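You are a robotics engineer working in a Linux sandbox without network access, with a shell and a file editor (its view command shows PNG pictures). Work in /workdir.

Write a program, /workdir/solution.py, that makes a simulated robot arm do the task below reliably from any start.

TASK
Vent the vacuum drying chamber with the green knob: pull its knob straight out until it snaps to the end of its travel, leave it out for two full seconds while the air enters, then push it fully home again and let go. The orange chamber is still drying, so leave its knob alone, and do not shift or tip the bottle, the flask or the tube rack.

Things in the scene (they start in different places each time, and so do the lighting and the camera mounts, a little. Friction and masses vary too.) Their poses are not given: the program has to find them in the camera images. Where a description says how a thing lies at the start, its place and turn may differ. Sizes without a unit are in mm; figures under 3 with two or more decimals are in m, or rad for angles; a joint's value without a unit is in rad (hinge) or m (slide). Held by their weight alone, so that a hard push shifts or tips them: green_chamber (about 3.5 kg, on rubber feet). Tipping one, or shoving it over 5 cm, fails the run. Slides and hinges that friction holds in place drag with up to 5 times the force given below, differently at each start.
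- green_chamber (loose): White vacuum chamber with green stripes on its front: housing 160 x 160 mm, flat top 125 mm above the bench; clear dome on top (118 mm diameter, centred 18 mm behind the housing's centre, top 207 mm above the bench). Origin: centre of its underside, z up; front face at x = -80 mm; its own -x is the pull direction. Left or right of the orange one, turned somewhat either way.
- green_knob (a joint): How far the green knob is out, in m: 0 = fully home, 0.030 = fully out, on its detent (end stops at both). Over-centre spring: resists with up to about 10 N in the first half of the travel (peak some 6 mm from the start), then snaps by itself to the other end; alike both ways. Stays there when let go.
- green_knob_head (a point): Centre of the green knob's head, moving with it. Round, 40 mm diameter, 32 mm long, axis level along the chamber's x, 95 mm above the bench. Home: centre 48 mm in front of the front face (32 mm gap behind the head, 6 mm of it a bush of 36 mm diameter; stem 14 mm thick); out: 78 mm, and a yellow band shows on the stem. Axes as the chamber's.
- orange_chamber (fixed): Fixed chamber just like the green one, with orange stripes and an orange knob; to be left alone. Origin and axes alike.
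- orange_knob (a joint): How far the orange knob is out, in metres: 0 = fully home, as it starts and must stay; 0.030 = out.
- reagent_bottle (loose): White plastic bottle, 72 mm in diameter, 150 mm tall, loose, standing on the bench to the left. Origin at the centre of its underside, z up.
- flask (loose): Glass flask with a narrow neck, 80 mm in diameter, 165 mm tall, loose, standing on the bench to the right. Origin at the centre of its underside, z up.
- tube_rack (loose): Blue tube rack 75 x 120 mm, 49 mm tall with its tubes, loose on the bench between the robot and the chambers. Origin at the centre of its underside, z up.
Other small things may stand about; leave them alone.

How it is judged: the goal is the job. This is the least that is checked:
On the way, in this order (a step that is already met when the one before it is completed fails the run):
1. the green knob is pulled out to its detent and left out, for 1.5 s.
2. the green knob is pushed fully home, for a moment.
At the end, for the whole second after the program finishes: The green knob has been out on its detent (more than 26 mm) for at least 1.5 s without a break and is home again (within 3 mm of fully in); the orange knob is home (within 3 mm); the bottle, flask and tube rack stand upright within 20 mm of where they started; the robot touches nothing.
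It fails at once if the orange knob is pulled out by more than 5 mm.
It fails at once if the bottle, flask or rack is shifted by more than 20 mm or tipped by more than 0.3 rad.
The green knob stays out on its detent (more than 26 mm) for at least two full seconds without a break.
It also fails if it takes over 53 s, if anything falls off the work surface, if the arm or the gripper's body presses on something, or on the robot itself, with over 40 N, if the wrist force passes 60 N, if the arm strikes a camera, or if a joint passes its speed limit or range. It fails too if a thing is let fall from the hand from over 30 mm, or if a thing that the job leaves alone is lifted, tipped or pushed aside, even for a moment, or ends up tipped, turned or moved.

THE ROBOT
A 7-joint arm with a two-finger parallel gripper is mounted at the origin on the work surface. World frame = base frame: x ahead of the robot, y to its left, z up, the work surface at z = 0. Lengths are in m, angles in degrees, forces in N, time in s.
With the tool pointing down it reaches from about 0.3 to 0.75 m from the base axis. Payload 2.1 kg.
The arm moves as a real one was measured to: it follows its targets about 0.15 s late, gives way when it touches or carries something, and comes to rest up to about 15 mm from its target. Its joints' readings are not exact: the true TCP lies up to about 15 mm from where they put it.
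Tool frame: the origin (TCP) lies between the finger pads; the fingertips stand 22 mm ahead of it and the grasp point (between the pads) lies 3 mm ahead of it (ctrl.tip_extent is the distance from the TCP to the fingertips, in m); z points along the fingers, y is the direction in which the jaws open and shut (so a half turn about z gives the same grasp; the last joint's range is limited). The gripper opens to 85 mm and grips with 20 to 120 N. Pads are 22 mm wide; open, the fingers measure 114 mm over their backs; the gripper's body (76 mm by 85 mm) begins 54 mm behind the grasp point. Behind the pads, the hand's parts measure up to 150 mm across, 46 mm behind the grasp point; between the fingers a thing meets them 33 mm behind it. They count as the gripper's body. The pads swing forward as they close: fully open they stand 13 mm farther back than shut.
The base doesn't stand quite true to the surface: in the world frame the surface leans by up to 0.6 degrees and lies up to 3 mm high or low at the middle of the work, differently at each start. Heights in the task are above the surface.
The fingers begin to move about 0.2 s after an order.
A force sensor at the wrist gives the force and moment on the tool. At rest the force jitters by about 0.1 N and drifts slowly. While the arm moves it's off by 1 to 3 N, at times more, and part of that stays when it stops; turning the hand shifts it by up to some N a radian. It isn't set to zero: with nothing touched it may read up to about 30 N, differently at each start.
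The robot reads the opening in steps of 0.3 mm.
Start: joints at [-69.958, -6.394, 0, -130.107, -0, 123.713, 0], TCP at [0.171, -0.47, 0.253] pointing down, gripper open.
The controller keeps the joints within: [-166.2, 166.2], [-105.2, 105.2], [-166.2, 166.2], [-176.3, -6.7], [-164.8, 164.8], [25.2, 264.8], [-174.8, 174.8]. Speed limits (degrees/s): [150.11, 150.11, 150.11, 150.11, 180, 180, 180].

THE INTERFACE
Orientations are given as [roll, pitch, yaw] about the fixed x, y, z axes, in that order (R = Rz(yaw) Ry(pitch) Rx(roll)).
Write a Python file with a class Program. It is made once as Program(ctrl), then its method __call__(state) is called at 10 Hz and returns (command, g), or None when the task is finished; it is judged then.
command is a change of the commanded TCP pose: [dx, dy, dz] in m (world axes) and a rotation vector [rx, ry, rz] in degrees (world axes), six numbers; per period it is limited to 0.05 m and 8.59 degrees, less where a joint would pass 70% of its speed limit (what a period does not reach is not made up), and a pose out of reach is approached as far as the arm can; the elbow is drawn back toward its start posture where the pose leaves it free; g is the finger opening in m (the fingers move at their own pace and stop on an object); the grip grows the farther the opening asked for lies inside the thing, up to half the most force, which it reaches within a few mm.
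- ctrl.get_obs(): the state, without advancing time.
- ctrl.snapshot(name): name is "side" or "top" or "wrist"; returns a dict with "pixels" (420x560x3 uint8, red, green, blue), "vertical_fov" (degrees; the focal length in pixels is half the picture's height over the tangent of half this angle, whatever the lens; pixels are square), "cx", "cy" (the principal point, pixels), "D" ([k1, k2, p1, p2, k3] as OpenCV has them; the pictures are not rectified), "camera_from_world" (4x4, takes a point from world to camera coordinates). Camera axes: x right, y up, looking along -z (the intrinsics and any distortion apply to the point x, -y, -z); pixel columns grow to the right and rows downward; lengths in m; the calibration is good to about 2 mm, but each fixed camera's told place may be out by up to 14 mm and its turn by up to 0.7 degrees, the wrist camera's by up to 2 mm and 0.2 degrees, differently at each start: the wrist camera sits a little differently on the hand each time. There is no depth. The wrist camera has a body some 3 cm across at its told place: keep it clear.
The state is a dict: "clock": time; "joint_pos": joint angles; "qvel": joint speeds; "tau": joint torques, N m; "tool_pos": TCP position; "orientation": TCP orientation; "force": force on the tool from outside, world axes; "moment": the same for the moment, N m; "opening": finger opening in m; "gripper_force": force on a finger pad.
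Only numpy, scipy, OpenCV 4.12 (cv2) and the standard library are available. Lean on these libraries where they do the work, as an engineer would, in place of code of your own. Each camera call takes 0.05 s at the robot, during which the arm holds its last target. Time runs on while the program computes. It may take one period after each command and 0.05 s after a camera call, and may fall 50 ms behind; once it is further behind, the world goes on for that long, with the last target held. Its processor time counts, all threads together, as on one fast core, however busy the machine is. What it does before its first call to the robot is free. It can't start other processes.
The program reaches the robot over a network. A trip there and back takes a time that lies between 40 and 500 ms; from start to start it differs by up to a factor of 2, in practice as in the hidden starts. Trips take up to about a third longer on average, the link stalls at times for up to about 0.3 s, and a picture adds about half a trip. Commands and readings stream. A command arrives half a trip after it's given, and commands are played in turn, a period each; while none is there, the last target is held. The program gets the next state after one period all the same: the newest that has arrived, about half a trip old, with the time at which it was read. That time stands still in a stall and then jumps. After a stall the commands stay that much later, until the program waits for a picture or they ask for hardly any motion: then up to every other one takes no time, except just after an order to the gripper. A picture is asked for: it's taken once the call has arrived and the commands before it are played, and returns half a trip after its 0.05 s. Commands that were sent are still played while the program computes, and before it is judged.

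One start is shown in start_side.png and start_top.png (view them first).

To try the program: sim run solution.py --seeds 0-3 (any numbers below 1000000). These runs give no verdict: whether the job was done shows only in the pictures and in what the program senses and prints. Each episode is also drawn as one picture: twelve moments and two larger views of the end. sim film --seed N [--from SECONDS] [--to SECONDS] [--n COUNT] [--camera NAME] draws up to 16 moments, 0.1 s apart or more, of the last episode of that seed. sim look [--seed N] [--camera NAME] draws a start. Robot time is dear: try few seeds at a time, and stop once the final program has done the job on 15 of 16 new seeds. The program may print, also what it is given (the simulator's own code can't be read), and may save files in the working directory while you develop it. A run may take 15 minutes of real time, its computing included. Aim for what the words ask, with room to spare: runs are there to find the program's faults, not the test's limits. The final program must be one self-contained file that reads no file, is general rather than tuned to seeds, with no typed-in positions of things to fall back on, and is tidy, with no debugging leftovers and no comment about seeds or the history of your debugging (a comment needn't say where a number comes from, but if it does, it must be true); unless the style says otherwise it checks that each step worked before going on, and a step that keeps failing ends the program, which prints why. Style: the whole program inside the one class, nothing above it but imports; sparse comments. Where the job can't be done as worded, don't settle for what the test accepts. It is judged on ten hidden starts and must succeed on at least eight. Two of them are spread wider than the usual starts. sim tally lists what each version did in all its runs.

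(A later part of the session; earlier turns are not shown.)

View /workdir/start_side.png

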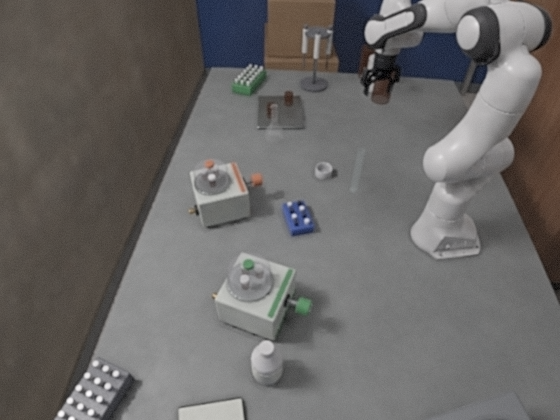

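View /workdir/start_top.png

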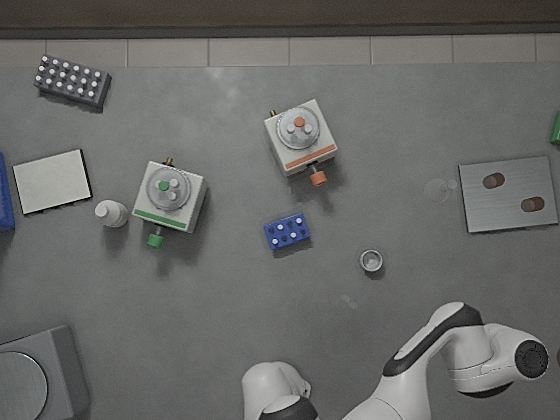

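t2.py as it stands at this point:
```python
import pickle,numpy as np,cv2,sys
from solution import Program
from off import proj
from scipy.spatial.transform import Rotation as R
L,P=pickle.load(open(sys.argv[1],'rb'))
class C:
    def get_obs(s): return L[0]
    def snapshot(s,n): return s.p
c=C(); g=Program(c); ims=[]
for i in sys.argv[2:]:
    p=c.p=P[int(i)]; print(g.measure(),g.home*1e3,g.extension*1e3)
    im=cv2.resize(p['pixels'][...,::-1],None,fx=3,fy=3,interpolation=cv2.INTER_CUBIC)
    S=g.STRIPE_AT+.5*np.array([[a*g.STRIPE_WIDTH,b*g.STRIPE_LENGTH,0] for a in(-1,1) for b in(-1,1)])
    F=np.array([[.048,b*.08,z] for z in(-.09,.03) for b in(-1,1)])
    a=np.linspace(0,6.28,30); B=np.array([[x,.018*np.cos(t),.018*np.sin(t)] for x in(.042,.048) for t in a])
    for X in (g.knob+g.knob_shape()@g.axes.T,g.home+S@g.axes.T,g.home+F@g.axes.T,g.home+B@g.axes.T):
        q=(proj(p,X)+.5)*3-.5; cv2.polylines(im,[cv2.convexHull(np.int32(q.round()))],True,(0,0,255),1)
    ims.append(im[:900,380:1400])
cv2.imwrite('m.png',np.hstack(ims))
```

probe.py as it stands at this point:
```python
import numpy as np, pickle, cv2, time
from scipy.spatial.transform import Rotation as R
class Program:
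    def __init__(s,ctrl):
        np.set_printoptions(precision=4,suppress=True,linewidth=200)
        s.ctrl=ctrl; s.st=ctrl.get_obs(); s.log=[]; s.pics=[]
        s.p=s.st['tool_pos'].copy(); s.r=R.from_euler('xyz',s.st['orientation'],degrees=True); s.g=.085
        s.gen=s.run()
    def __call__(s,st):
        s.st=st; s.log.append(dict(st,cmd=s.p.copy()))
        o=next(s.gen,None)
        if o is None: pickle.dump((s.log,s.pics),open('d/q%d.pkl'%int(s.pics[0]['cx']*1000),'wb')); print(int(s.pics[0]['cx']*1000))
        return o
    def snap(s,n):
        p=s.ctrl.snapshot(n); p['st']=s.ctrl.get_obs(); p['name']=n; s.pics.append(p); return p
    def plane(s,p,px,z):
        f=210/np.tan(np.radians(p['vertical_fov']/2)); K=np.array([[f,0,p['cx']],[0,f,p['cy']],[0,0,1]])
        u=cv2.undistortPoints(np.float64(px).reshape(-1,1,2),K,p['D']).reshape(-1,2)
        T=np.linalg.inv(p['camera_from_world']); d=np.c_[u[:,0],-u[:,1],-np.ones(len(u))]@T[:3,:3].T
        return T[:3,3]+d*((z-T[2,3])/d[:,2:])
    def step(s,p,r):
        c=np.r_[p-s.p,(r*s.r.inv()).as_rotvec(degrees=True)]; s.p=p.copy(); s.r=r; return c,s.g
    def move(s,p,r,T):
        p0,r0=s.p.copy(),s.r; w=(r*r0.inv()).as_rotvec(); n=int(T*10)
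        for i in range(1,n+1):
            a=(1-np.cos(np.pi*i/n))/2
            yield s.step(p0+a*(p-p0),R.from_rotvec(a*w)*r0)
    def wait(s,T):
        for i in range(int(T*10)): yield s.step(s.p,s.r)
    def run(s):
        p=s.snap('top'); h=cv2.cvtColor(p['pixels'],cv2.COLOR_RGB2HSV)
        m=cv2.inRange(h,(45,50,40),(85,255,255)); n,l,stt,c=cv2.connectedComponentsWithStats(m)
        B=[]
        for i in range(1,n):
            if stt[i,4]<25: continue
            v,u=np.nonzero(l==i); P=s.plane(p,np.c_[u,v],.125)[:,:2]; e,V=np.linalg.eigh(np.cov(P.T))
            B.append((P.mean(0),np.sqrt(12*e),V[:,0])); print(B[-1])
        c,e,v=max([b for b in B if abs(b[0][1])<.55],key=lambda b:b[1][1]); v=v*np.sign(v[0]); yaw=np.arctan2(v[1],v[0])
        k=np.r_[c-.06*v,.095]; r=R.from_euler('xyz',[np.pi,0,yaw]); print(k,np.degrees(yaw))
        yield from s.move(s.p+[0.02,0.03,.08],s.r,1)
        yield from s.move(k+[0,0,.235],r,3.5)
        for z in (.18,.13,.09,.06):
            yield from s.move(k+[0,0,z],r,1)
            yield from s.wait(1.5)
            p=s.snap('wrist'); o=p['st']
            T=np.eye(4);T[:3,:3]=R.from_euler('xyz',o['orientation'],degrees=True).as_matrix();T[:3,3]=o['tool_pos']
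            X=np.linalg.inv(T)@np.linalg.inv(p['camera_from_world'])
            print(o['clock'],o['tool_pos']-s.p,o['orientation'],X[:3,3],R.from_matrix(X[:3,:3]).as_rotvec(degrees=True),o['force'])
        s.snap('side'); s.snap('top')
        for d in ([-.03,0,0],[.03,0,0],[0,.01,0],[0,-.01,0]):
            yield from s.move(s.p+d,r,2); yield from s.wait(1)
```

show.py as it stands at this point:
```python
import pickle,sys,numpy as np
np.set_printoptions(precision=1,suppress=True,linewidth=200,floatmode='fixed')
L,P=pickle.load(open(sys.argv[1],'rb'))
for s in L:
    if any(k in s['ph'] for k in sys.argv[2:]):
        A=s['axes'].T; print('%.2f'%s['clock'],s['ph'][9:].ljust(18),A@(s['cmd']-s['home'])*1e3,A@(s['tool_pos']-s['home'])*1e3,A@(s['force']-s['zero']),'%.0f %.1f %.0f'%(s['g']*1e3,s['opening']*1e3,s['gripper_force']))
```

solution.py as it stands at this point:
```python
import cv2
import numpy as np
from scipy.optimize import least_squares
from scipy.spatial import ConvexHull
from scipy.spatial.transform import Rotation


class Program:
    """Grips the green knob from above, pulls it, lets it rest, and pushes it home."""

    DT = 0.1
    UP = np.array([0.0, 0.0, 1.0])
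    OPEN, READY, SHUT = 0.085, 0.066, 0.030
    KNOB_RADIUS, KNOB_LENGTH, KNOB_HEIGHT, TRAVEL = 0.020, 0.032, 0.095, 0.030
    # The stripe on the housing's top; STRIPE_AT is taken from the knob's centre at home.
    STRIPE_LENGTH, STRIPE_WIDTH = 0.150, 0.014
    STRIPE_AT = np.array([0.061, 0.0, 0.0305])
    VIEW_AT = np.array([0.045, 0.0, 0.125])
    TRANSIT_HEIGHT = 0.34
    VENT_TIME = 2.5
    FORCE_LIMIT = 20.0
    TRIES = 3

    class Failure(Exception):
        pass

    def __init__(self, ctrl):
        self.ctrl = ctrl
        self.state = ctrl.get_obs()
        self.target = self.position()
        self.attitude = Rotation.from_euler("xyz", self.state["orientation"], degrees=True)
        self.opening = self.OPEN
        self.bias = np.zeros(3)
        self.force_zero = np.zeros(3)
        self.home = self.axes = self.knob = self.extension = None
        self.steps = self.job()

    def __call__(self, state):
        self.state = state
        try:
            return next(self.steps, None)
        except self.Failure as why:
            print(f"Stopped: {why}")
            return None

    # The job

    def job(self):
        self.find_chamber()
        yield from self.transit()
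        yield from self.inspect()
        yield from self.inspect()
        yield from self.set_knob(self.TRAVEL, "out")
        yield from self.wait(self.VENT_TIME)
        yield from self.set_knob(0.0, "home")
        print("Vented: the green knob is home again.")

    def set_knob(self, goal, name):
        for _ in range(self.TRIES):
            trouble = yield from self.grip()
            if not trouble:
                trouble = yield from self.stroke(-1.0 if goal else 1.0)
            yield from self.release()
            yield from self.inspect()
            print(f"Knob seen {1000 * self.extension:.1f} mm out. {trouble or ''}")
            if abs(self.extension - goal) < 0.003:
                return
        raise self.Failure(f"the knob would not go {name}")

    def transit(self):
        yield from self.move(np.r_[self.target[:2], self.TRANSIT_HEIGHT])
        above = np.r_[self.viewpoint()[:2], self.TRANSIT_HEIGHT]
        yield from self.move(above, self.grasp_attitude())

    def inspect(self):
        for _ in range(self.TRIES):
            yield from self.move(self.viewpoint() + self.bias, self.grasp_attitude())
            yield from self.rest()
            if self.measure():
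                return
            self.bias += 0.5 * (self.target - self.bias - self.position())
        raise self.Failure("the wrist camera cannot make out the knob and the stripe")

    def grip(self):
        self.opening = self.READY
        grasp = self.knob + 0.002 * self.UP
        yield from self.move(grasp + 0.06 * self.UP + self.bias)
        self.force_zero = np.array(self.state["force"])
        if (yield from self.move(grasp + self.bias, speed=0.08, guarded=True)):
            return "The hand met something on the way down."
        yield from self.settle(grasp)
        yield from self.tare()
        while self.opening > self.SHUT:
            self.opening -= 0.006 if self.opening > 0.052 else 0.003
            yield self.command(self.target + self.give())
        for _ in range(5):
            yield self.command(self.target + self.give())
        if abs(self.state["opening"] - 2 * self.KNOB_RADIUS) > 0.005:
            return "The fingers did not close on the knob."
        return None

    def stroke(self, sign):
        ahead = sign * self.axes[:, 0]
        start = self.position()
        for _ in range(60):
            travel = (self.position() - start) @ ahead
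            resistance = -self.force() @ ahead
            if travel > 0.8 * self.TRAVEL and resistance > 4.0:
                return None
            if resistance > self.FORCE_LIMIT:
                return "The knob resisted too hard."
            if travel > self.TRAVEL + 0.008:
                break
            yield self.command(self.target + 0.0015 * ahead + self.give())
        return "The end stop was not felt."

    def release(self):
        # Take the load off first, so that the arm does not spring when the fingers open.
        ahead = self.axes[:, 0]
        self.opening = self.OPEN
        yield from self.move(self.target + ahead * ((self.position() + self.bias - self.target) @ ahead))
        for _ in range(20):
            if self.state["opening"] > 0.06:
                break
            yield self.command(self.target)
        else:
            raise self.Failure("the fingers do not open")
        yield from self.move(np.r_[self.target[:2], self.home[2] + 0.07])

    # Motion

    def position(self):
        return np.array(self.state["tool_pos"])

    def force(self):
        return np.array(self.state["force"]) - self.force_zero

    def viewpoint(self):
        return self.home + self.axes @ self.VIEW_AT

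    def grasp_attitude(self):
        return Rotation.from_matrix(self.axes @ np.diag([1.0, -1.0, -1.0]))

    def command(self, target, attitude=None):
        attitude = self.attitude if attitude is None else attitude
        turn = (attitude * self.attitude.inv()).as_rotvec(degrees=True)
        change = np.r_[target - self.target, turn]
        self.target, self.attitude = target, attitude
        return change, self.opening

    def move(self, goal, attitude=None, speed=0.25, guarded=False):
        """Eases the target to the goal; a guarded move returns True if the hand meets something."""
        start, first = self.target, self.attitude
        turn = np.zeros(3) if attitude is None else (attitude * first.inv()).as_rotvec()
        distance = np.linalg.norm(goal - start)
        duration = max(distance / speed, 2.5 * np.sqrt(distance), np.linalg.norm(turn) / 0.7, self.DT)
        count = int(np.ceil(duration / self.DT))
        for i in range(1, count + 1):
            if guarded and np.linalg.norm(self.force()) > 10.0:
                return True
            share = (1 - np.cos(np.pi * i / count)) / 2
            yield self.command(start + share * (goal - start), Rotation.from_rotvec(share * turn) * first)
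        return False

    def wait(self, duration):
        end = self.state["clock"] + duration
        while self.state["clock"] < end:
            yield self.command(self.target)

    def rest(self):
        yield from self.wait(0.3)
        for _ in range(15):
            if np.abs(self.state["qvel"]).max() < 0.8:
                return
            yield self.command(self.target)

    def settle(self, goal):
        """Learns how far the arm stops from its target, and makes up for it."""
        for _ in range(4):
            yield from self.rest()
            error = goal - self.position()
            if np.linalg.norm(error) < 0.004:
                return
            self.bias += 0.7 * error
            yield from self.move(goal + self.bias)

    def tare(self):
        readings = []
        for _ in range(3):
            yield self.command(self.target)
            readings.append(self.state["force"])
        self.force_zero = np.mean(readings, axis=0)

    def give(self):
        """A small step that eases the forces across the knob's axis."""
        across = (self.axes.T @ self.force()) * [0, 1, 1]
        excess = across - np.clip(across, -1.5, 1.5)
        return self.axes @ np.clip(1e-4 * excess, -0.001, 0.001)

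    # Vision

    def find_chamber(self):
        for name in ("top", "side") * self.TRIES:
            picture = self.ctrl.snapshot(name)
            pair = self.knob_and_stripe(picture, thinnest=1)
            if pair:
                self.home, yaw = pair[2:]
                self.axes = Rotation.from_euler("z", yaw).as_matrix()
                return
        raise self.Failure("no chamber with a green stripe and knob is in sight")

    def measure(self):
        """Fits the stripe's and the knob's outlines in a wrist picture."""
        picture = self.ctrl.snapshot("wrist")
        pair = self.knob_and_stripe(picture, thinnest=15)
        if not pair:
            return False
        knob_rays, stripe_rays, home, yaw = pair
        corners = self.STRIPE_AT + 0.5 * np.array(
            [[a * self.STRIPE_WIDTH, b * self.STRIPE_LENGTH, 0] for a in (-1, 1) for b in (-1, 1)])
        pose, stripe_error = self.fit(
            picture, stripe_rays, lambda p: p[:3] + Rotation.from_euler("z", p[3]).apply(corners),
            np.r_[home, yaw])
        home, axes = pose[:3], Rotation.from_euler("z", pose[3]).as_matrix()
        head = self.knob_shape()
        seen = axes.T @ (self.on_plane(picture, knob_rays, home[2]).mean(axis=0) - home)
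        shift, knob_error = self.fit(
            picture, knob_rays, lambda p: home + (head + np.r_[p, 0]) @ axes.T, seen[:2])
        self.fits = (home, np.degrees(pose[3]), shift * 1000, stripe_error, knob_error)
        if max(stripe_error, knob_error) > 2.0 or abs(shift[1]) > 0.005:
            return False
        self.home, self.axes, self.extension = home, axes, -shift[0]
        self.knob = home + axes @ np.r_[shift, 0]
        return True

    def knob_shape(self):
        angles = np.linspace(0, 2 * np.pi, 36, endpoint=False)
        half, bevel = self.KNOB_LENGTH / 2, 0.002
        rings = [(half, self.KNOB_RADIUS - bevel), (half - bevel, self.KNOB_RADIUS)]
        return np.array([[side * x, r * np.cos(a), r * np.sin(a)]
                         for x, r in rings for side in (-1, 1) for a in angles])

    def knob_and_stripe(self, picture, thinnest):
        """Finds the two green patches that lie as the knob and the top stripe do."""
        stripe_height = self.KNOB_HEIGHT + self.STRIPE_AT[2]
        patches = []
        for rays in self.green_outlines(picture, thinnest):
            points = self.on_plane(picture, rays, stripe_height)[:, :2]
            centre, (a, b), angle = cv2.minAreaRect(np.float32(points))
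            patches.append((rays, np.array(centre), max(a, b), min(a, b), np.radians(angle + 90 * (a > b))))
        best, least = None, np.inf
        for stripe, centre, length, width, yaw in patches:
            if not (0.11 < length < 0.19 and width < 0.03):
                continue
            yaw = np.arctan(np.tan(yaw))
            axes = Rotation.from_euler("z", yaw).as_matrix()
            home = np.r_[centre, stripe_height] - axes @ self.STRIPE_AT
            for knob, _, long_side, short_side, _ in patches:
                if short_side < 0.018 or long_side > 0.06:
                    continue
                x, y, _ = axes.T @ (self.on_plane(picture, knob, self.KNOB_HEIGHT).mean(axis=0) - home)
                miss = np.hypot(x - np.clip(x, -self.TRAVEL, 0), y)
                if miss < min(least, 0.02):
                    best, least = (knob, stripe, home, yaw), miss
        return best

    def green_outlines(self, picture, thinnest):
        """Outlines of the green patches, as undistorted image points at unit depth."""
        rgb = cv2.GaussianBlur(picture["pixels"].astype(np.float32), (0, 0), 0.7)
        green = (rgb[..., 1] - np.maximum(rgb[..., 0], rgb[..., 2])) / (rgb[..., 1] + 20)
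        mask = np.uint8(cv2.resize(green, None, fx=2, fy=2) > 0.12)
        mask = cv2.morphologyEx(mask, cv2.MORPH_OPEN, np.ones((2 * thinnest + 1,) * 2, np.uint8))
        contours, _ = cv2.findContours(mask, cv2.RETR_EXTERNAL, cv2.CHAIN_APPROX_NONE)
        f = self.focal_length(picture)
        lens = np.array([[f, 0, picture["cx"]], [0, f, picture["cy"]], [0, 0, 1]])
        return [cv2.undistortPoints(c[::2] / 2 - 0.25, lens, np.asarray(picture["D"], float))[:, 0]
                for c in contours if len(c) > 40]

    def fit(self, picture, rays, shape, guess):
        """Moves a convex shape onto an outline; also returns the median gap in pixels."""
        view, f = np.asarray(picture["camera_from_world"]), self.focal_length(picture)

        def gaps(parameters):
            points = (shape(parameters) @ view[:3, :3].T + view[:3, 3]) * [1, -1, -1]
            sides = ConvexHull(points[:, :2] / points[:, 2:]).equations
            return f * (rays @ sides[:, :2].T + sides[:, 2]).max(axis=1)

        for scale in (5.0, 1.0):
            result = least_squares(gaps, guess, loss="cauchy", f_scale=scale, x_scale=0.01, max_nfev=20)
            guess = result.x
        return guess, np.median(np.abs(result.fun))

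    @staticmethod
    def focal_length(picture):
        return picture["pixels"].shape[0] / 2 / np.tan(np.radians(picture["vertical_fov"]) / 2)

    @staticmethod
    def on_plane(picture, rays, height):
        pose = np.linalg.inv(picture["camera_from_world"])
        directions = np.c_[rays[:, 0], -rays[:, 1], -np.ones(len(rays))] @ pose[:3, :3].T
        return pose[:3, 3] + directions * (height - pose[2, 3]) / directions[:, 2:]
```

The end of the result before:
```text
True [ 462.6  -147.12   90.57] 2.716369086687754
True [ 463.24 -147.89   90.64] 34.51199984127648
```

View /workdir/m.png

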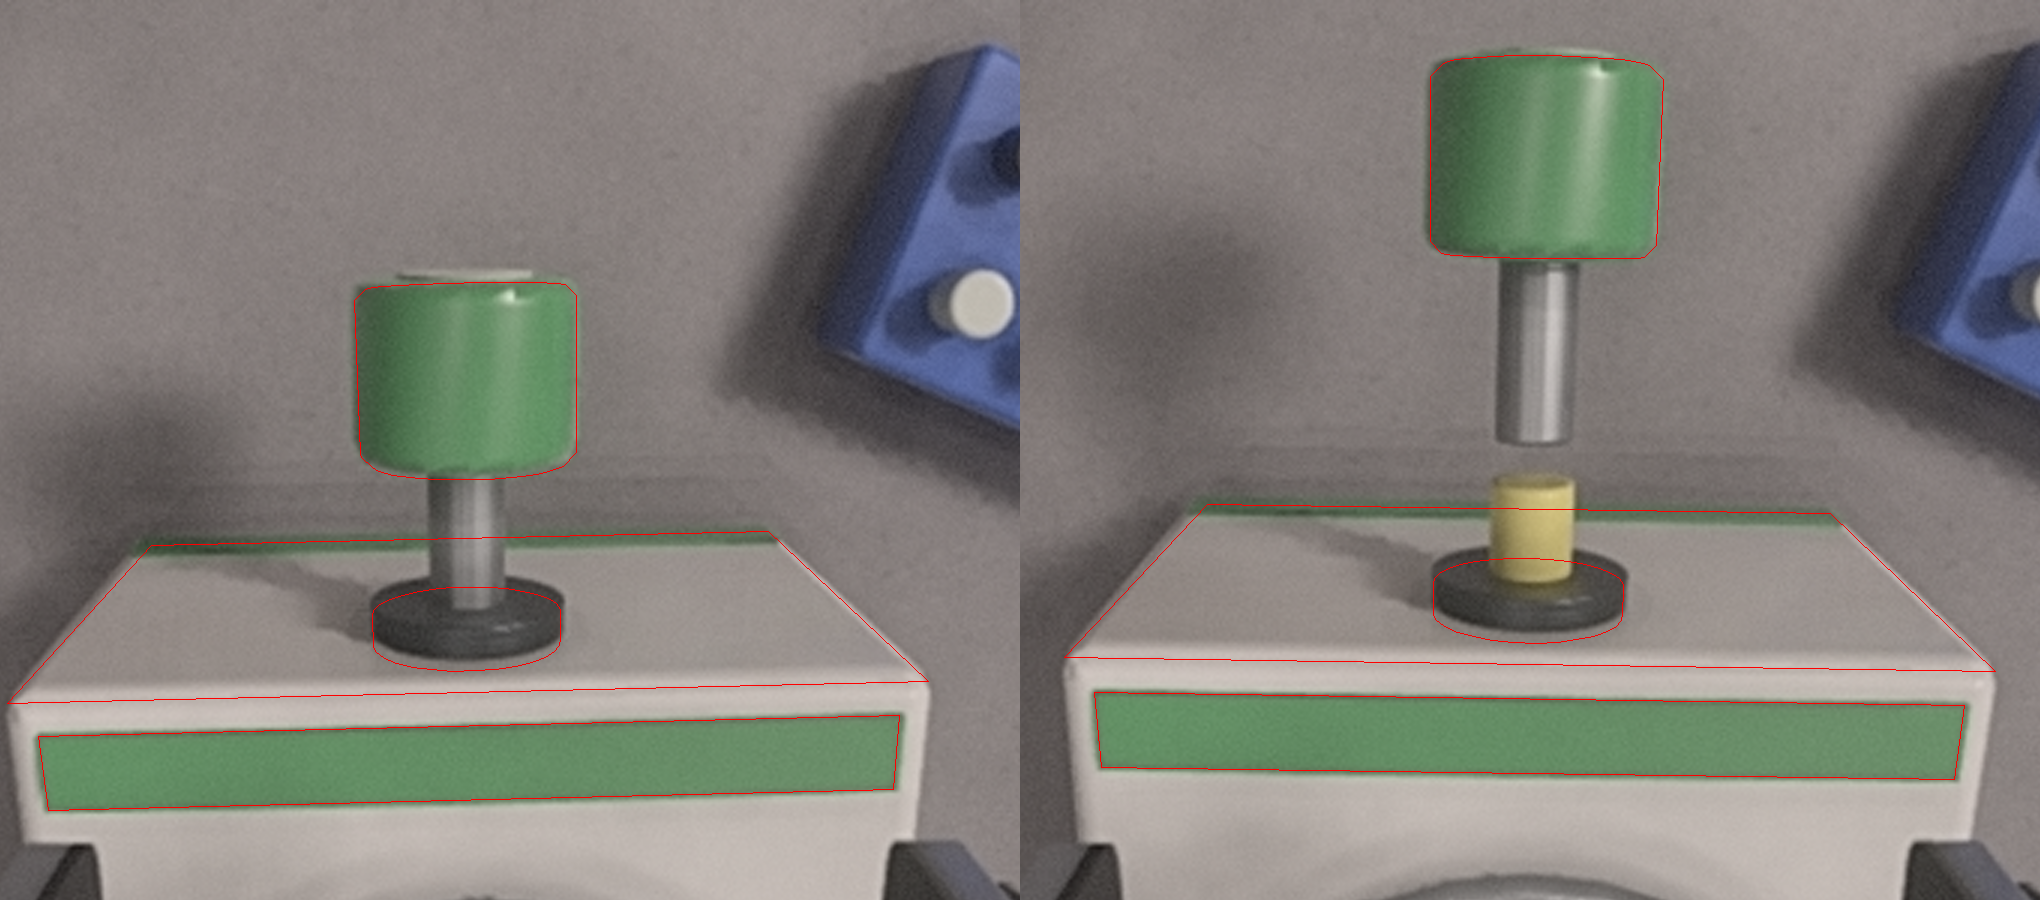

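```bash
cd /workdir; mkdir -p looks; for s in $(seq 100 159); do f=$(sim look --seed $s --camera top | awk '{print $2}'); mv $f looks/$s.png; done; cat > t3.py <<'E'
import pickle,numpy as np,cv2,glob
from solution import Program
np.set_printoptions(precision=3,suppress=True)
L,P=pickle.load(open('d/r692061.pkl','rb'))
class C:
    def get_obs(s): return L[0]
g=Program(C()); o=[]
for f in sorted(glob.glob('looks/*.png')):
    p=dict(P[0],pixels=cv2.imread(f)[...,::-1]); r=g.knob_and_stripe(p,1)
    a=cv2.GaussianBlur(p['pixels'].astype(np.float32),(0,0),.7); gr=(a[...,1]-np.maximum(a[...,0],a[...,2]))/(a[...,1]+20)
    print(f,r and (r[2][:2],round(np.hypot(*r[2][:2]),2),round(np.degrees(r[3]))),np.percentile(gr[90:300,100:450],[50,99,99.8]),a[90:300,100:450].mean().round())
E
python3 t3.py
```

```text
looks/100.png (array([0.472, 0.266]), np.float64(0.54), -13) [-0.009  0.05   0.189] 115.0
looks/101.png (array([ 0.522, -0.232]), np.float64(0.57), -7) [-0.008  0.057  0.22 ] 112.0
looks/102.png (array([0.536, 0.197]), np.float64(0.57), -34) [0.004 0.05  0.199] 112.0
looks/103.png (array([ 0.479, -0.34 ]), np.float64(0.59), 7) [-0.022  0.064  0.228] 113.0
looks/104.png (array([0.593, 0.206]), np.float64(0.63), -24) [-0.031  0.04   0.197] 115.0
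looks/105.png (array([0.537, 0.286]), np.float64(0.61), -5) [0.    0.062 0.191] 113.0
looks/106.png (array([ 0.469, -0.156]), np.float64(0.49), -3) [-0.017  0.059  0.219] 113.0
looks/107.png (array([0.494, 0.105]), np.float64(0.5), 10) [-0.022  0.05   0.218] 111.0
looks/108.png (array([0.523, 0.3  ]), np.float64(0.6), -8) [-0.022  0.043  0.181] 115.0
looks/109.png (array([ 0.496, -0.296]), np.float64(0.58), -5) [-0.021  0.035  0.194] 112.0
looks/110.png (array([ 0.462, -0.145]), np.float64(0.48), -11) [-0.017  0.053  0.205] 113.0
looks/111.png (array([0.439, 0.117]), np.float64(0.45), 24) [-0.007  0.049  0.213] 111.0
looks/112.png (array([0.416, 0.281]), np.float64(0.5), -18) [0.004 0.069 0.22 ] 112.0
looks/113.png (array([0.532, 0.073]), np.float64(0.54), 23) [0.002 0.039 0.184] 111.0
looks/114.png (array([ 0.477, -0.149]), np.float64(0.5), 33) [0.013 0.088 0.234] 113.0
looks/115.png (array([ 0.52, -0.33]), np.float64(0.62), 15) [-0.003  0.09   0.24 ] 113.0
looks/116.png (array([0.536, 0.137]), np.float64(0.55), 38) [0.004 0.042 0.185] 113.0
looks/117.png (array([0.546, 0.056]), np.float64(0.55), -5) [0.008 0.077 0.23 ] 112.0
looks/118.png (array([ 0.484, -0.167]), np.float64(0.51), -19) [0.015 0.08  0.238] 112.0
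looks/119.png (array([0.486, 0.287]), np.float64(0.57), 16) [0.008 0.069 0.231] 110.0
looks/120.png (array([0.515, 0.12 ]), np.float64(0.53), -9) [-0.012  0.046  0.217] 111.0
looks/121.png (array([0.499, 0.217]), np.float64(0.54), -17) [0.    0.071 0.217] 113.0
looks/122.png (array([0.595, 0.162]), np.float64(0.62), -20) [-0.01   0.038  0.146] 114.0
looks/123.png (array([ 0.416, -0.055]), np.float64(0.42), -26) [-0.021  0.045  0.209] 114.0
looks/124.png (array([ 0.52 , -0.215]), np.float64(0.56), -6) [-0.003  0.058  0.206] 114.0
looks/125.png (array([0.532, 0.296]), np.float64(0.61), 12) [0.018 0.052 0.17 ] 111.0
looks/126.png (array([0.529, 0.168]), np.float64(0.56), 36) [-0.001  0.055  0.185] 113.0
looks/127.png (array([0.496, 0.174]), np.float64(0.53), 6) [-0.007  0.047  0.198] 113.0
looks/128.png (array([ 0.483, -0.196]), np.float64(0.52), 11) [-0.014  0.052  0.222] 109.0
looks/129.png (array([ 0.521, -0.202]), np.float64(0.56), -10) [-0.016  0.053  0.214] 110.0
looks/130.png (array([ 0.479, -0.187]), np.float64(0.51), -35) [-0.011  0.057  0.227] 113.0
looks/131.png (array([0.471, 0.336]), np.float64(0.58), -21) [-0.008  0.047  0.219] 109.0
looks/132.png (array([ 0.534, -0.175]), np.float64(0.56), 5) [-0.016  0.057  0.228] 114.0
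looks/133.png (array([0.508, 0.159]), np.float64(0.53), -17) [-0.013  0.037  0.181] 114.0
looks/134.png (array([ 0.503, -0.067]), np.float64(0.51), 23) [0.007 0.048 0.179] 112.0
looks/135.png (array([0.512, 0.099]), np.float64(0.52), 33) [-0.029  0.036  0.186] 114.0
looks/136.png (array([0.463, 0.24 ]), np.float64(0.52), -8) [0.011 0.058 0.223] 111.0
looks/137.png (array([0.488, 0.08 ]), np.float64(0.49), -1) [-0.     0.058  0.209] 113.0
looks/138.png (array([0.504, 0.187]), np.float64(0.54), 36) [-0.012  0.038  0.154] 114.0
looks/139.png (array([0.449, 0.298]), np.float64(0.54), -21) [-0.001  0.062  0.207] 113.0
looks/140.png (array([0.525, 0.198]), np.float64(0.56), -4) [-0.004  0.056  0.18 ] 113.0
looks/141.png (array([ 0.522, -0.076]), np.float64(0.53), -34) [-0.     0.061  0.23 ] 112.0
looks/142.png (array([ 0.492, -0.097]), np.float64(0.5), 26) [0.005 0.065 0.218] 112.0
looks/143.png (array([0.518, 0.277]), np.float64(0.59), 24) [0.01  0.059 0.197] 113.0
looks/144.png (array([ 0.481, -0.164]), np.float64(0.51), -43) [-0.018  0.048  0.181] 112.0
looks/145.png (array([0.527, 0.33 ]), np.float64(0.62), -25) [-0.013  0.055  0.226] 114.0
looks/146.png (array([0.52 , 0.143]), np.float64(0.54), -15) [0.003 0.061 0.194] 112.0
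looks/147.png (array([ 0.497, -0.325]), np.float64(0.59), 7) [-0.014  0.045  0.178] 113.0
looks/148.png (array([ 0.41 , -0.227]), np.float64(0.47), -7) [-0.018  0.064  0.215] 113.0
looks/149.png (array([0.569, 0.084]), np.float64(0.57), 15) [-0.027  0.047  0.202] 113.0
looks/150.png (array([0.45 , 0.252]), np.float64(0.52), 11) [-0.014  0.069  0.257] 111.0
looks/151.png (array([ 0.469, -0.125]), np.float64(0.49), -13) [0.007 0.048 0.188] 113.0
looks/152.png (array([ 0.558, -0.141]), np.float64(0.58), -22) [0.019 0.074 0.225] 112.0
looks/153.png (array([0.566, 0.164]), np.float64(0.59), 31) [0.006 0.062 0.225] 110.0
looks/154.png (array([0.542, 0.159]), np.float64(0.56), -15) [0.001 0.062 0.217] 113.0
looks/155.png (array([0.498, 0.241]), np.float64(0.55), -3) [0.006 0.07  0.217] 113.0
looks/156.png (array([ 0.42 , -0.184]), np.float64(0.46), -10) [0.002 0.052 0.188] 113.0
looks/157.png (array([ 0.463, -0.16 ]), np.float64(0.49), -8) [-0.014  0.049  0.227] 113.0
looks/158.png (array([ 0.481, -0.02 ]), np.float64(0.48), -9) [-0.021  0.044  0.181] 113.0
looks/159.png (array([ 0.542, -0.144]), np.float64(0.56), -31) [-0.005  0.062  0.207] 112.0
```

```bash
cd /workdir; python3 -c "
import cv2,numpy as np
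im=[cv2.resize(cv2.imread(f'looks/{i}.png')[70:310,70:490],None,fx=1.5,fy=1.5) for i in (122,138,125,103,131,145,115,147,144)]
cv2.imwrite('m.png',np.vstack([np.hstack(im[i*3:i*3+3]) for i in range(3)]))"
```

View /workdir/m.png

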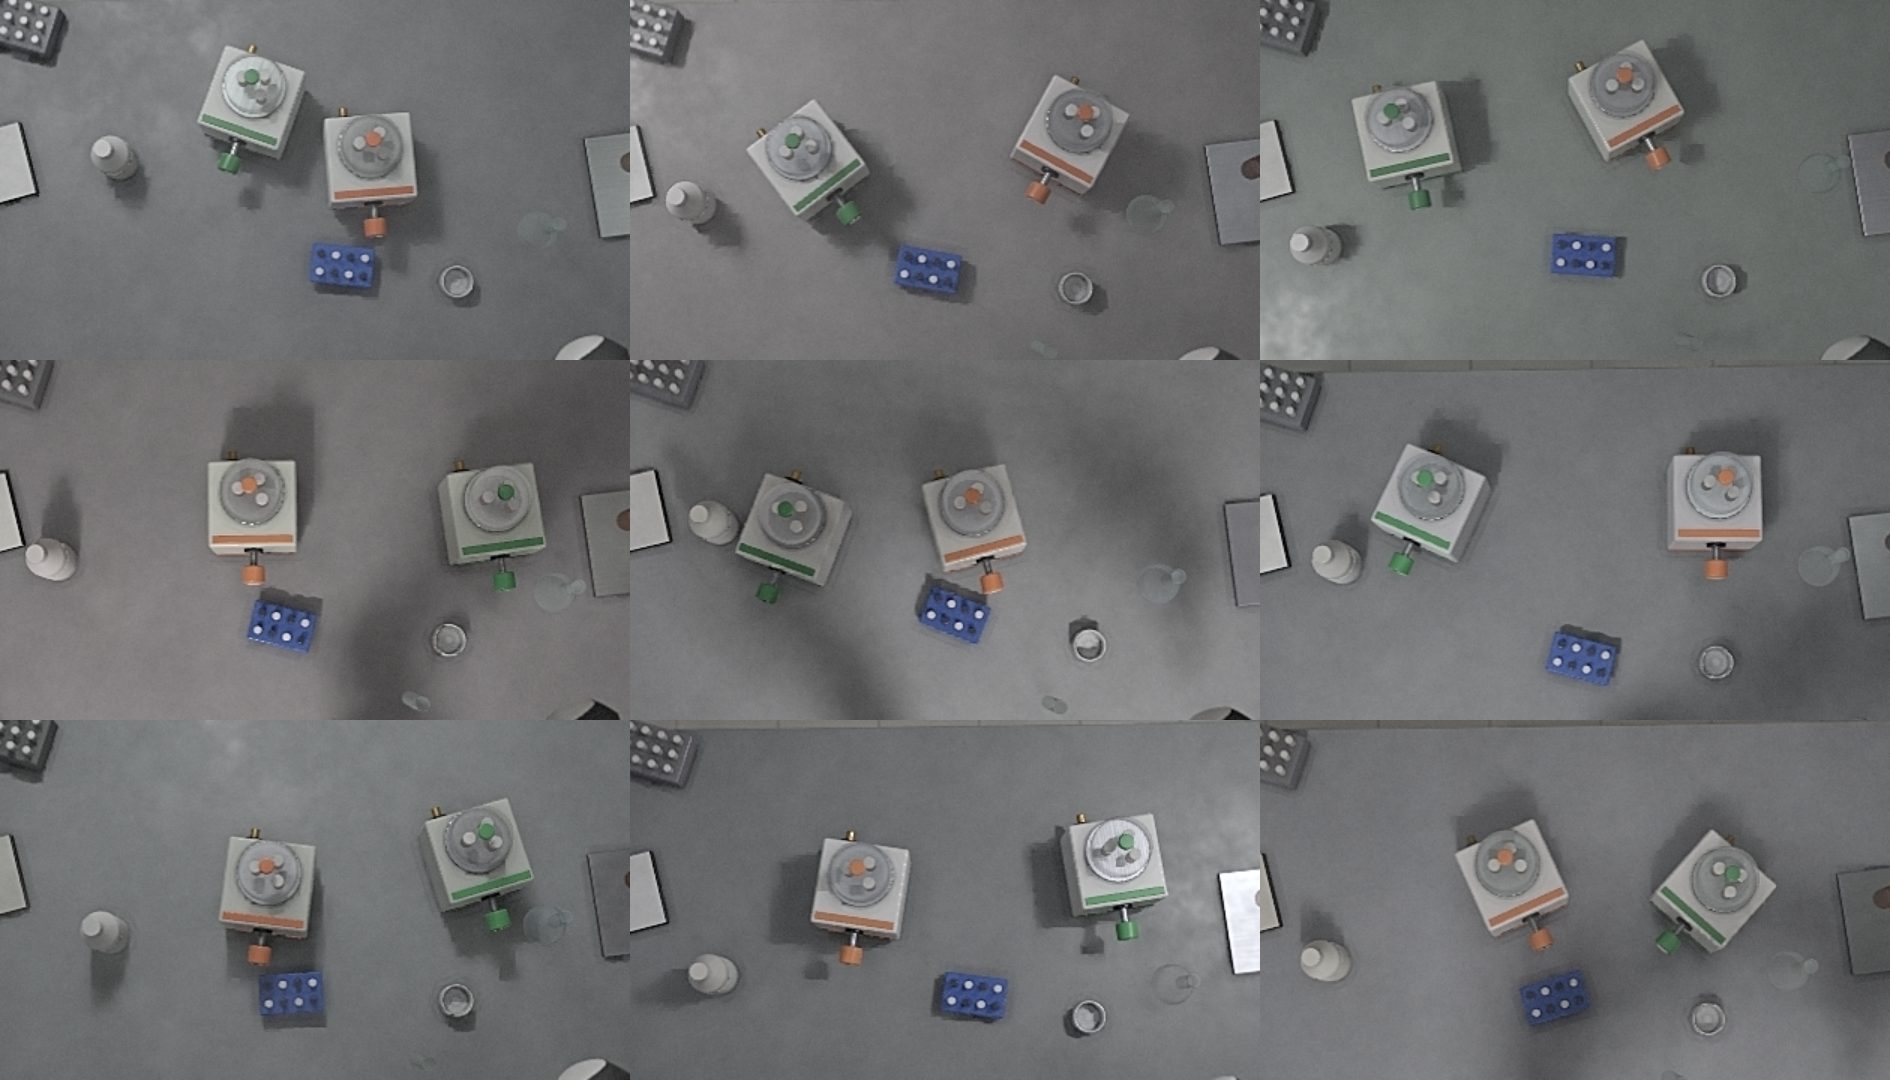

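```bash
cd /workdir; cat > solution.py <<'E'
import cv2
import numpy as np
from scipy.optimize import least_squares
from scipy.spatial import ConvexHull
from scipy.spatial.transform import Rotation


class Program:
    """Grips the green knob from above, pulls it out, leaves it, and pushes it home."""

    DT = 0.1
    UP = np.array([0.0, 0.0, 1.0])
    OPEN, READY, SHUT = 0.085, 0.064, 0.030
    KNOB_RADIUS, KNOB_LENGTH, KNOB_HEIGHT, TRAVEL = 0.020, 0.031, 0.095, 0.030
    STRIPE_LENGTH, STRIPE_WIDTH = 0.149, 0.014
    # Places in the chamber's axes, from the knob's centre at home.
    STRIPE_AT = np.array([0.0635, 0.0, 0.0305])
    VIEW_AT = np.array([0.045, 0.0, 0.145])
    HIGH_VIEW_AT = np.array([0.045, 0.0, 0.240])
    GREEN_LEVELS = (0.10, 0.07, 0.14)
    VENT_TIME = 2.2
    FORCE_LIMIT = 18.0
    TRIES = 3

    class Failure(Exception):
        pass

    def __init__(self, ctrl):
        self.ctrl = ctrl
        self.state = ctrl.get_obs()
        self.target = self.position()
        self.attitude = Rotation.from_euler("xyz", self.state["orientation"], degrees=True)
        self.opening = self.OPEN
        self.bias = np.zeros(3)
        self.force_zero = np.zeros(3)
        self.home = self.axes = self.knob = self.extension = None
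        self.steps = self.job()

    def __call__(self, state):
        self.state = state
        try:
            return next(self.steps, None)
        except self.Failure as why:
            print(f"Stopped: {why}.")
            return None

    # The job

    def job(self):
        self.find_chamber()
        yield from self.move(np.r_[self.target[:2], self.home[2] + self.HIGH_VIEW_AT[2]])
        yield from self.inspect(self.HIGH_VIEW_AT)
        yield from self.inspect(self.VIEW_AT)
        if abs(self.extension) > 0.005:
            raise self.Failure("the green knob is not home at the start")
        origin, at_home = self.home, self.extension
        yield from self.set_knob(at_home + self.TRAVEL, -1.0, origin)
        yield from self.wait(self.VENT_TIME)
        yield from self.set_knob(at_home, 1.0, origin)
        print("Vented: the green knob is home again.")

    def set_knob(self, goal, sign, origin):
        for attempt in range(self.TRIES):
            trouble = yield from self.grip()
            if not trouble:
                # Leaning on the knob helps the chamber's feet to hold.
                trouble = yield from self.stroke(sign, abs(goal - self.extension), lean=3.0 + 3.0 * attempt)
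            yield from self.release()
            yield from self.inspect(self.VIEW_AT)
            moved = np.linalg.norm((self.home - origin)[:2])
            print(f"Knob {1000 * self.extension:.1f} mm out, chamber {1000 * moved:.1f} mm from its start.",
                  trouble or "")
            if sign * (self.extension - goal) < 0.0025:
                return
            if moved > 0.027:
                raise self.Failure("the chamber slides instead of its knob")
        raise self.Failure("the knob would not go " + ("home" if sign > 0 else "out"))

    def inspect(self, view):
        self.opening = self.OPEN
        for attempt in range(self.TRIES):
            place = self.home + self.axes @ view + 0.03 * attempt * self.UP
            yield from self.move(place + self.bias, Rotation.from_matrix(self.axes * [1, -1, -1]))
            yield from self.rest()
            if self.measure():
                return
        raise self.Failure("the wrist camera cannot make out the knob and the stripe")

    def grip(self):
        self.opening = self.READY
        hover, sink = 0.05 * self.UP, 0.002 * self.UP
        yield from self.move(self.knob + hover + self.bias)
        yield from self.rest()
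        self.refine_knob()
        yield from self.settle(self.knob + hover, 0.003)
        yield from self.tare()
        if (yield from self.move(self.knob + sink + self.bias, speed=0.045, guarded=True)):
            return "The hand met something on the way down."
        yield from self.rest()
        yield from self.settle(self.knob + sink, 0.0015)
        yield from self.tare()
        for opening in np.r_[np.linspace(0.052, 0.036, 7), [self.SHUT] * 5]:
            self.opening = opening
            yield self.command(self.target + self.give(0.0))
        if abs(self.state["opening"] - 2 * self.KNOB_RADIUS) > 0.005:
            return "The fingers did not close on the knob."
        return None

    def stroke(self, sign, distance, lean):
        """Moves the knob as far as its end stop, which must not be loaded: the chamber would slide."""
        ahead = sign * self.axes[:, 0]
        start, peak = self.position(), 0.0
        for _ in range(50):
            travel = (self.position() - start) @ ahead
            resistance = -self.force() @ ahead
            peak = max(peak, resistance)
            if travel > distance + 0.001 or (travel > distance - 0.003 and resistance > 3.0):
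                return None
            if resistance > self.FORCE_LIMIT:
                return "The knob resisted too hard."
            if 0.016 < travel < 0.022 and resistance > max(0.9 * peak, 7.0):
                return "The spring did not go over centre."
            step = 0.0015 if travel < distance - 0.008 else 0.001
            yield self.command(self.target + step * ahead + self.give(lean))
        return "The end stop was not felt."

    def release(self):
        # The load comes off first, so that the arm does not spring when the fingers open.
        unloaded = self.position() + self.bias
        if self.opening != self.READY:
            yield self.command(unloaded)
        self.opening = self.READY
        for _ in range(20):
            if self.state["opening"] > 0.05:
                break
            yield self.command(self.target)
        else:
            raise self.Failure("the fingers do not open")
        yield from self.move(np.r_[self.target[:2], self.home[2] + 0.09])

    # Motion

    def position(self):
        return np.array(self.state["tool_pos"])

    def force(self):
        return np.array(self.state["force"]) - self.force_zero

    def command(self, target, attitude=None):
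        attitude = self.attitude if attitude is None else attitude
        turn = (attitude * self.attitude.inv()).as_rotvec(degrees=True)
        change = np.r_[target - self.target, turn]
        self.target, self.attitude = target, attitude
        return change, self.opening

    def move(self, goal, attitude=None, speed=0.25, guarded=False):
        """Eases the target to the goal; a guarded move returns True if the hand meets something."""
        start, first = self.target, self.attitude
        turn = np.zeros(3) if attitude is None else (attitude * first.inv()).as_rotvec()
        distance = np.linalg.norm(goal - start)
        duration = max(distance / speed, 2.5 * np.sqrt(distance), np.linalg.norm(turn) / 0.7, self.DT)
        count = int(np.ceil(duration / self.DT))
        for i in range(1, count + 1):
            if guarded and np.linalg.norm(self.force()) > 8.0:
                return True
            share = (1 - np.cos(np.pi * i / count)) / 2
            yield self.command(start + share * (goal - start), Rotation.from_rotvec(share * turn) * first)
        return False

    def wait(self, duration):
        end = self.state["clock"] + duration
        while self.state["clock"] < end:
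            yield self.command(self.target)

    def rest(self):
        yield from self.wait(0.35)
        for _ in range(15):
            if np.abs(self.state["qvel"]).max() < 0.8:
                return
            yield self.command(self.target)

    def settle(self, goal, sideways):
        """Learns how far the arm stops from its target, and makes up for it."""
        for _ in range(3):
            error = goal - self.position()
            if np.all(np.abs(self.axes.T @ error) < [0.004, sideways, 0.004]):
                break
            self.bias = self.target + 0.9 * error - goal
            yield from self.move(goal + self.bias)
            yield from self.rest()
        self.bias = self.target - goal

    def tare(self):
        readings = []
        for _ in range(2):
            yield self.command(self.target)
            readings.append(self.state["force"])
        self.force_zero = np.mean(readings, axis=0)

    def give(self, lean):
        """A small step that eases the forces across the knob's axis, but for a downward lean."""
        across = (self.axes.T @ self.force() - lean * self.UP) * [0, 1, 1]
        excess = across - np.clip(across, -0.7, 0.7)
        return self.axes @ np.clip(1.5e-4 * excess, -0.001, 0.001)

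    # Vision

    def find_chamber(self):
        for name in ("top", "side") * self.TRIES:
            picture = self.ctrl.snapshot(name)
            for level in self.GREEN_LEVELS:
                pair = self.knob_and_stripe(picture, self.green_outlines(picture, level, thinnest=1))
                if pair:
                    self.home, yaw = pair[2:]
                    self.axes = Rotation.from_euler("z", yaw).as_matrix()
                    return
        raise self.Failure("no chamber with a green stripe and knob is in sight")

    def measure(self):
        """Gets the chamber's pose from its top stripe, and the knob's place relative to that."""
        picture = self.ctrl.snapshot("wrist")
        corners = self.STRIPE_AT + 0.5 * np.array(
            [[a * self.STRIPE_WIDTH, b * self.STRIPE_LENGTH, 0] for a in (-1, 1) for b in (-1, 1)])
        head = self.knob_shape()
        for level in self.GREEN_LEVELS:
            pair = self.knob_and_stripe(picture, self.green_outlines(picture, level, thinnest=8))
            if not pair:
                continue
            knob, stripe, home, yaw = pair
            pose, stripe_gap = self.fit(
                picture, stripe, lambda p: p[:3] + Rotation.from_euler("z", p[3]).apply(corners),
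                np.r_[home, yaw])
            home, axes = pose[:3], Rotation.from_euler("z", pose[3]).as_matrix()
            seen = axes.T @ (self.on_plane(picture, knob, home[2]).mean(axis=0) - home)
            shift, knob_gap = self.fit(picture, knob, lambda p: home + (head + np.r_[p, 0]) @ axes.T, seen[:2])
            if max(stripe_gap, knob_gap) < 1.5 and abs(shift[1]) < 0.004:
                self.home, self.axes, self.extension = home, axes, -shift[0]
                self.knob = home + axes @ np.r_[shift, 0]
                return True
        return False

    def refine_knob(self):
        """Improves the knob's place from close by, where the arm's own errors count less."""
        picture = self.ctrl.snapshot("wrist")
        head = self.knob_shape() @ self.axes.T
        for outline in self.green_outlines(picture, self.GREEN_LEVELS[0], thinnest=22):
            seen = self.on_plane(picture, outline, self.knob[2]).mean(axis=0)
            if np.linalg.norm(seen - self.knob) < 0.015:
                place, gap = self.fit(picture, outline, lambda p: head + p, seen)
                if gap < 2.0 and np.linalg.norm(place - self.knob) < 0.012:
                    self.knob = place
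                return

    def knob_shape(self):
        angles = np.linspace(0, 2 * np.pi, 36, endpoint=False)
        half, bevel = self.KNOB_LENGTH / 2, 0.002
        rings = [(half, self.KNOB_RADIUS - bevel), (half - bevel, self.KNOB_RADIUS)]
        return np.array([[side * x, r * np.cos(a), r * np.sin(a)]
                         for x, r in rings for side in (-1, 1) for a in angles])

    def knob_and_stripe(self, picture, outlines):
        """Picks the two outlines that lie as the knob and the top stripe do."""
        stripe_height = self.KNOB_HEIGHT + self.STRIPE_AT[2]
        patches = []
        for outline in outlines:
            points = self.on_plane(picture, outline, stripe_height)[:, :2]
            centre, (a, b), angle = cv2.minAreaRect(np.float32(points))
            patches.append((outline, centre, max(a, b), min(a, b), np.radians(angle + 90 * (a > b))))
        best, least = None, 0.02
        for stripe, centre, length, width, normal in patches:
            if not (0.11 < length < 0.19 and width < 0.03):
                continue
            yaw = np.arctan(np.tan(normal))
            axes = Rotation.from_euler("z", yaw).as_matrix()
            home = np.r_[centre, stripe_height] - axes @ self.STRIPE_AT
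            for knob, _, long_side, short_side, _ in patches:
                if short_side < 0.018 or long_side > 0.06:
                    continue
                x, y, _ = axes.T @ (self.on_plane(picture, knob, self.KNOB_HEIGHT).mean(axis=0) - home)
                miss = np.hypot(x - np.clip(x, -self.TRAVEL, 0), y)
                if miss < least:
                    best, least = (knob, stripe, home, yaw), miss
        return best

    def green_outlines(self, picture, level, thinnest):
        """Convex outlines of the green patches, as undistorted image points at unit depth."""
        rgb = cv2.GaussianBlur(picture["pixels"].astype(np.float32), (0, 0), 0.7)
        green = (rgb[..., 1] - np.maximum(rgb[..., 0], rgb[..., 2])) / (rgb[..., 1] + 20)
        mask = np.uint8(cv2.resize(green, None, fx=2, fy=2) > level)
        for contour in cv2.findContours(mask, cv2.RETR_EXTERNAL, cv2.CHAIN_APPROX_SIMPLE)[0]:
            cv2.fillPoly(mask, [contour], 1)
        mask = cv2.morphologyEx(mask, cv2.MORPH_OPEN, np.ones((2 * thinnest + 1,) * 2, np.uint8))
        contours, _ = cv2.findContours(mask, cv2.RETR_EXTERNAL, cv2.CHAIN_APPROX_NONE)
        f = self.focal_length(picture)
        lens = np.array([[f, 0, picture["cx"]], [0, f, picture["cy"]], [0, 0, 1]])
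        return [cv2.undistortPoints(c[::2] / 2 - 0.25, lens, np.asarray(picture["D"], float))[:, 0]
                for c in contours if len(c) > 40]

    def fit(self, picture, outline, shape, guess):
        """Moves a convex shape onto an outline; also returns the median gap in pixels."""
        view, f = np.asarray(picture["camera_from_world"]), self.focal_length(picture)

        def gaps(parameters):
            points = (shape(parameters) @ view[:3, :3].T + view[:3, 3]) * [1, -1, -1]
            sides = ConvexHull(points[:, :2] / points[:, 2:]).equations
            return f * (outline @ sides[:, :2].T + sides[:, 2]).max(axis=1)

        for scale in (5.0, 1.5):
            result = least_squares(gaps, guess, loss="cauchy", f_scale=scale, x_scale=0.01, max_nfev=20)
            guess = result.x
        return guess, np.median(np.abs(result.fun))

    @staticmethod
    def focal_length(picture):
        return picture["pixels"].shape[0] / 2 / np.tan(np.radians(picture["vertical_fov"]) / 2)

    @staticmethod
    def on_plane(picture, outline, height):
        pose = np.linalg.inv(picture["camera_from_world"])
        rays = np.c_[outline[:, 0], -outline[:, 1], -np.ones(len(outline))] @ pose[:3, :3].T
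        return pose[:3, 3] + rays * (height - pose[2, 3]) / rays[:, 2:]
E
sed -i 's/"""Convex outlines/"""Outlines/' solution.py
python3 - <<'E'
s=open('wrap.txt').read()
a=s.index('    def measure'); b=s.index('    def __call__')
s=s[:a]+'''    def fit(s, *a):
        r = super().fit(*a); s.gaps.append(round(float(r[1]), 2)); return r
    def measure(s):
        s.gaps = []; r = super().measure(); print('%.1f' % s.state['clock'], r, s.home*1e3, '%.1f' % np.degrees(np.arctan2(s.axes[1,0], s.axes[0,0])), s.knob is not None and s.axes.T @ (s.knob - s.home)*1e3, s.gaps); return r
    def refine_knob(s):
        s.gaps = []; k = s.knob; super().refine_knob(); print('   refine', s.axes.T @ (s.knob - k)*1e3, s.gaps)
'''+s[b:]
s=s.replace("precision=4","precision=1").replace("home=s.home,","home=s.home, knob=s.knob,")
open('wrap.txt','w').write(s)
E
python3 t2.py d/r692061.pkl 1 2 3; cat solution.py wrap.txt > dev.py; sim run dev.py --seeds 1-2
```

```text
True [ 460.46 -149.36   94.41] -0.17837840366603394
True [ 459.39 -148.84   93.33] -0.19404198305163178
True [ 460.16 -149.6    93.11] 31.060647659658212
seed 1: ran (34.34 s)
  peaks (forces smoothed over 0.04 s; joint_speed as a share of its limit): {'wrist_N': 8.61, 'joint_speed': 0.19}
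  printed:
    5.3 True [ 460.1 -153.4   89.9] 28.0 [-0.2  1.   0. ] [0.27, 0.39]
    8.2 True [ 459.1 -149.3   92.3] 28.4 [0.1 0.9 0. ] [0.17, 0.49]
       refine [ 6.2  3.6 -3.7] [0.94]
    19.8 True [ 459.5 -149.2   92.4] 28.5 [-31.2   1.3   0. ] [0.18, 0.72]
    Knob 31.2 mm out, chamber 0.4 mm from its start. 
       refine [ 7.1  4.3 -4.1] [0.72]
    32.7 True [ 459.8 -149.6   92.1] 28.7 [0.2 1.  0. ] [0.18, 0.54]
    Knob -0.2 mm out, chamber 0.7 mm from its start. 
    Vented: the green knob is home again.
    d/r692061.pkl
seed 2: ran (37.56 s)
  peaks (forces smoothed over 0.04 s; joint_speed as a share of its limit): {'wrist_N': 9.1, 'joint_speed': 0.26}
  printed:
    6.1 True [568.3 162.9  91.6] -18.0 [0.5 0.6 0. ] [0.18, 0.46]
    9.0 True [566.2 166.6  94.2] -17.7 [0.6 0.3 0. ] [0.16, 0.55]
       refine [ 1.2  4.1 -3.2] [0.68]
    21.6 True [566.4 166.9  94.6] -17.7 [-30.1   0.3   0. ] [0.19, 0.66]
    Knob 30.1 mm out, chamber 0.3 mm from its start. 
       refine [ 2.7  4.5 -5.7] [0.52]
    36.0 True [566.3 166.7  94.7] -17.6 [0.7 0.4 0. ] [0.19, 0.71]
    Knob -0.7 mm out, chamber 0.1 mm from its start. 
    Vented: the green knob is home again.
    d/r192994.pkl
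seed 1 drawn, picture: /workdir/pics/film_6_1.png
seed 2 drawn, picture: /workdir/pics/film_6_2.png
2 run
```

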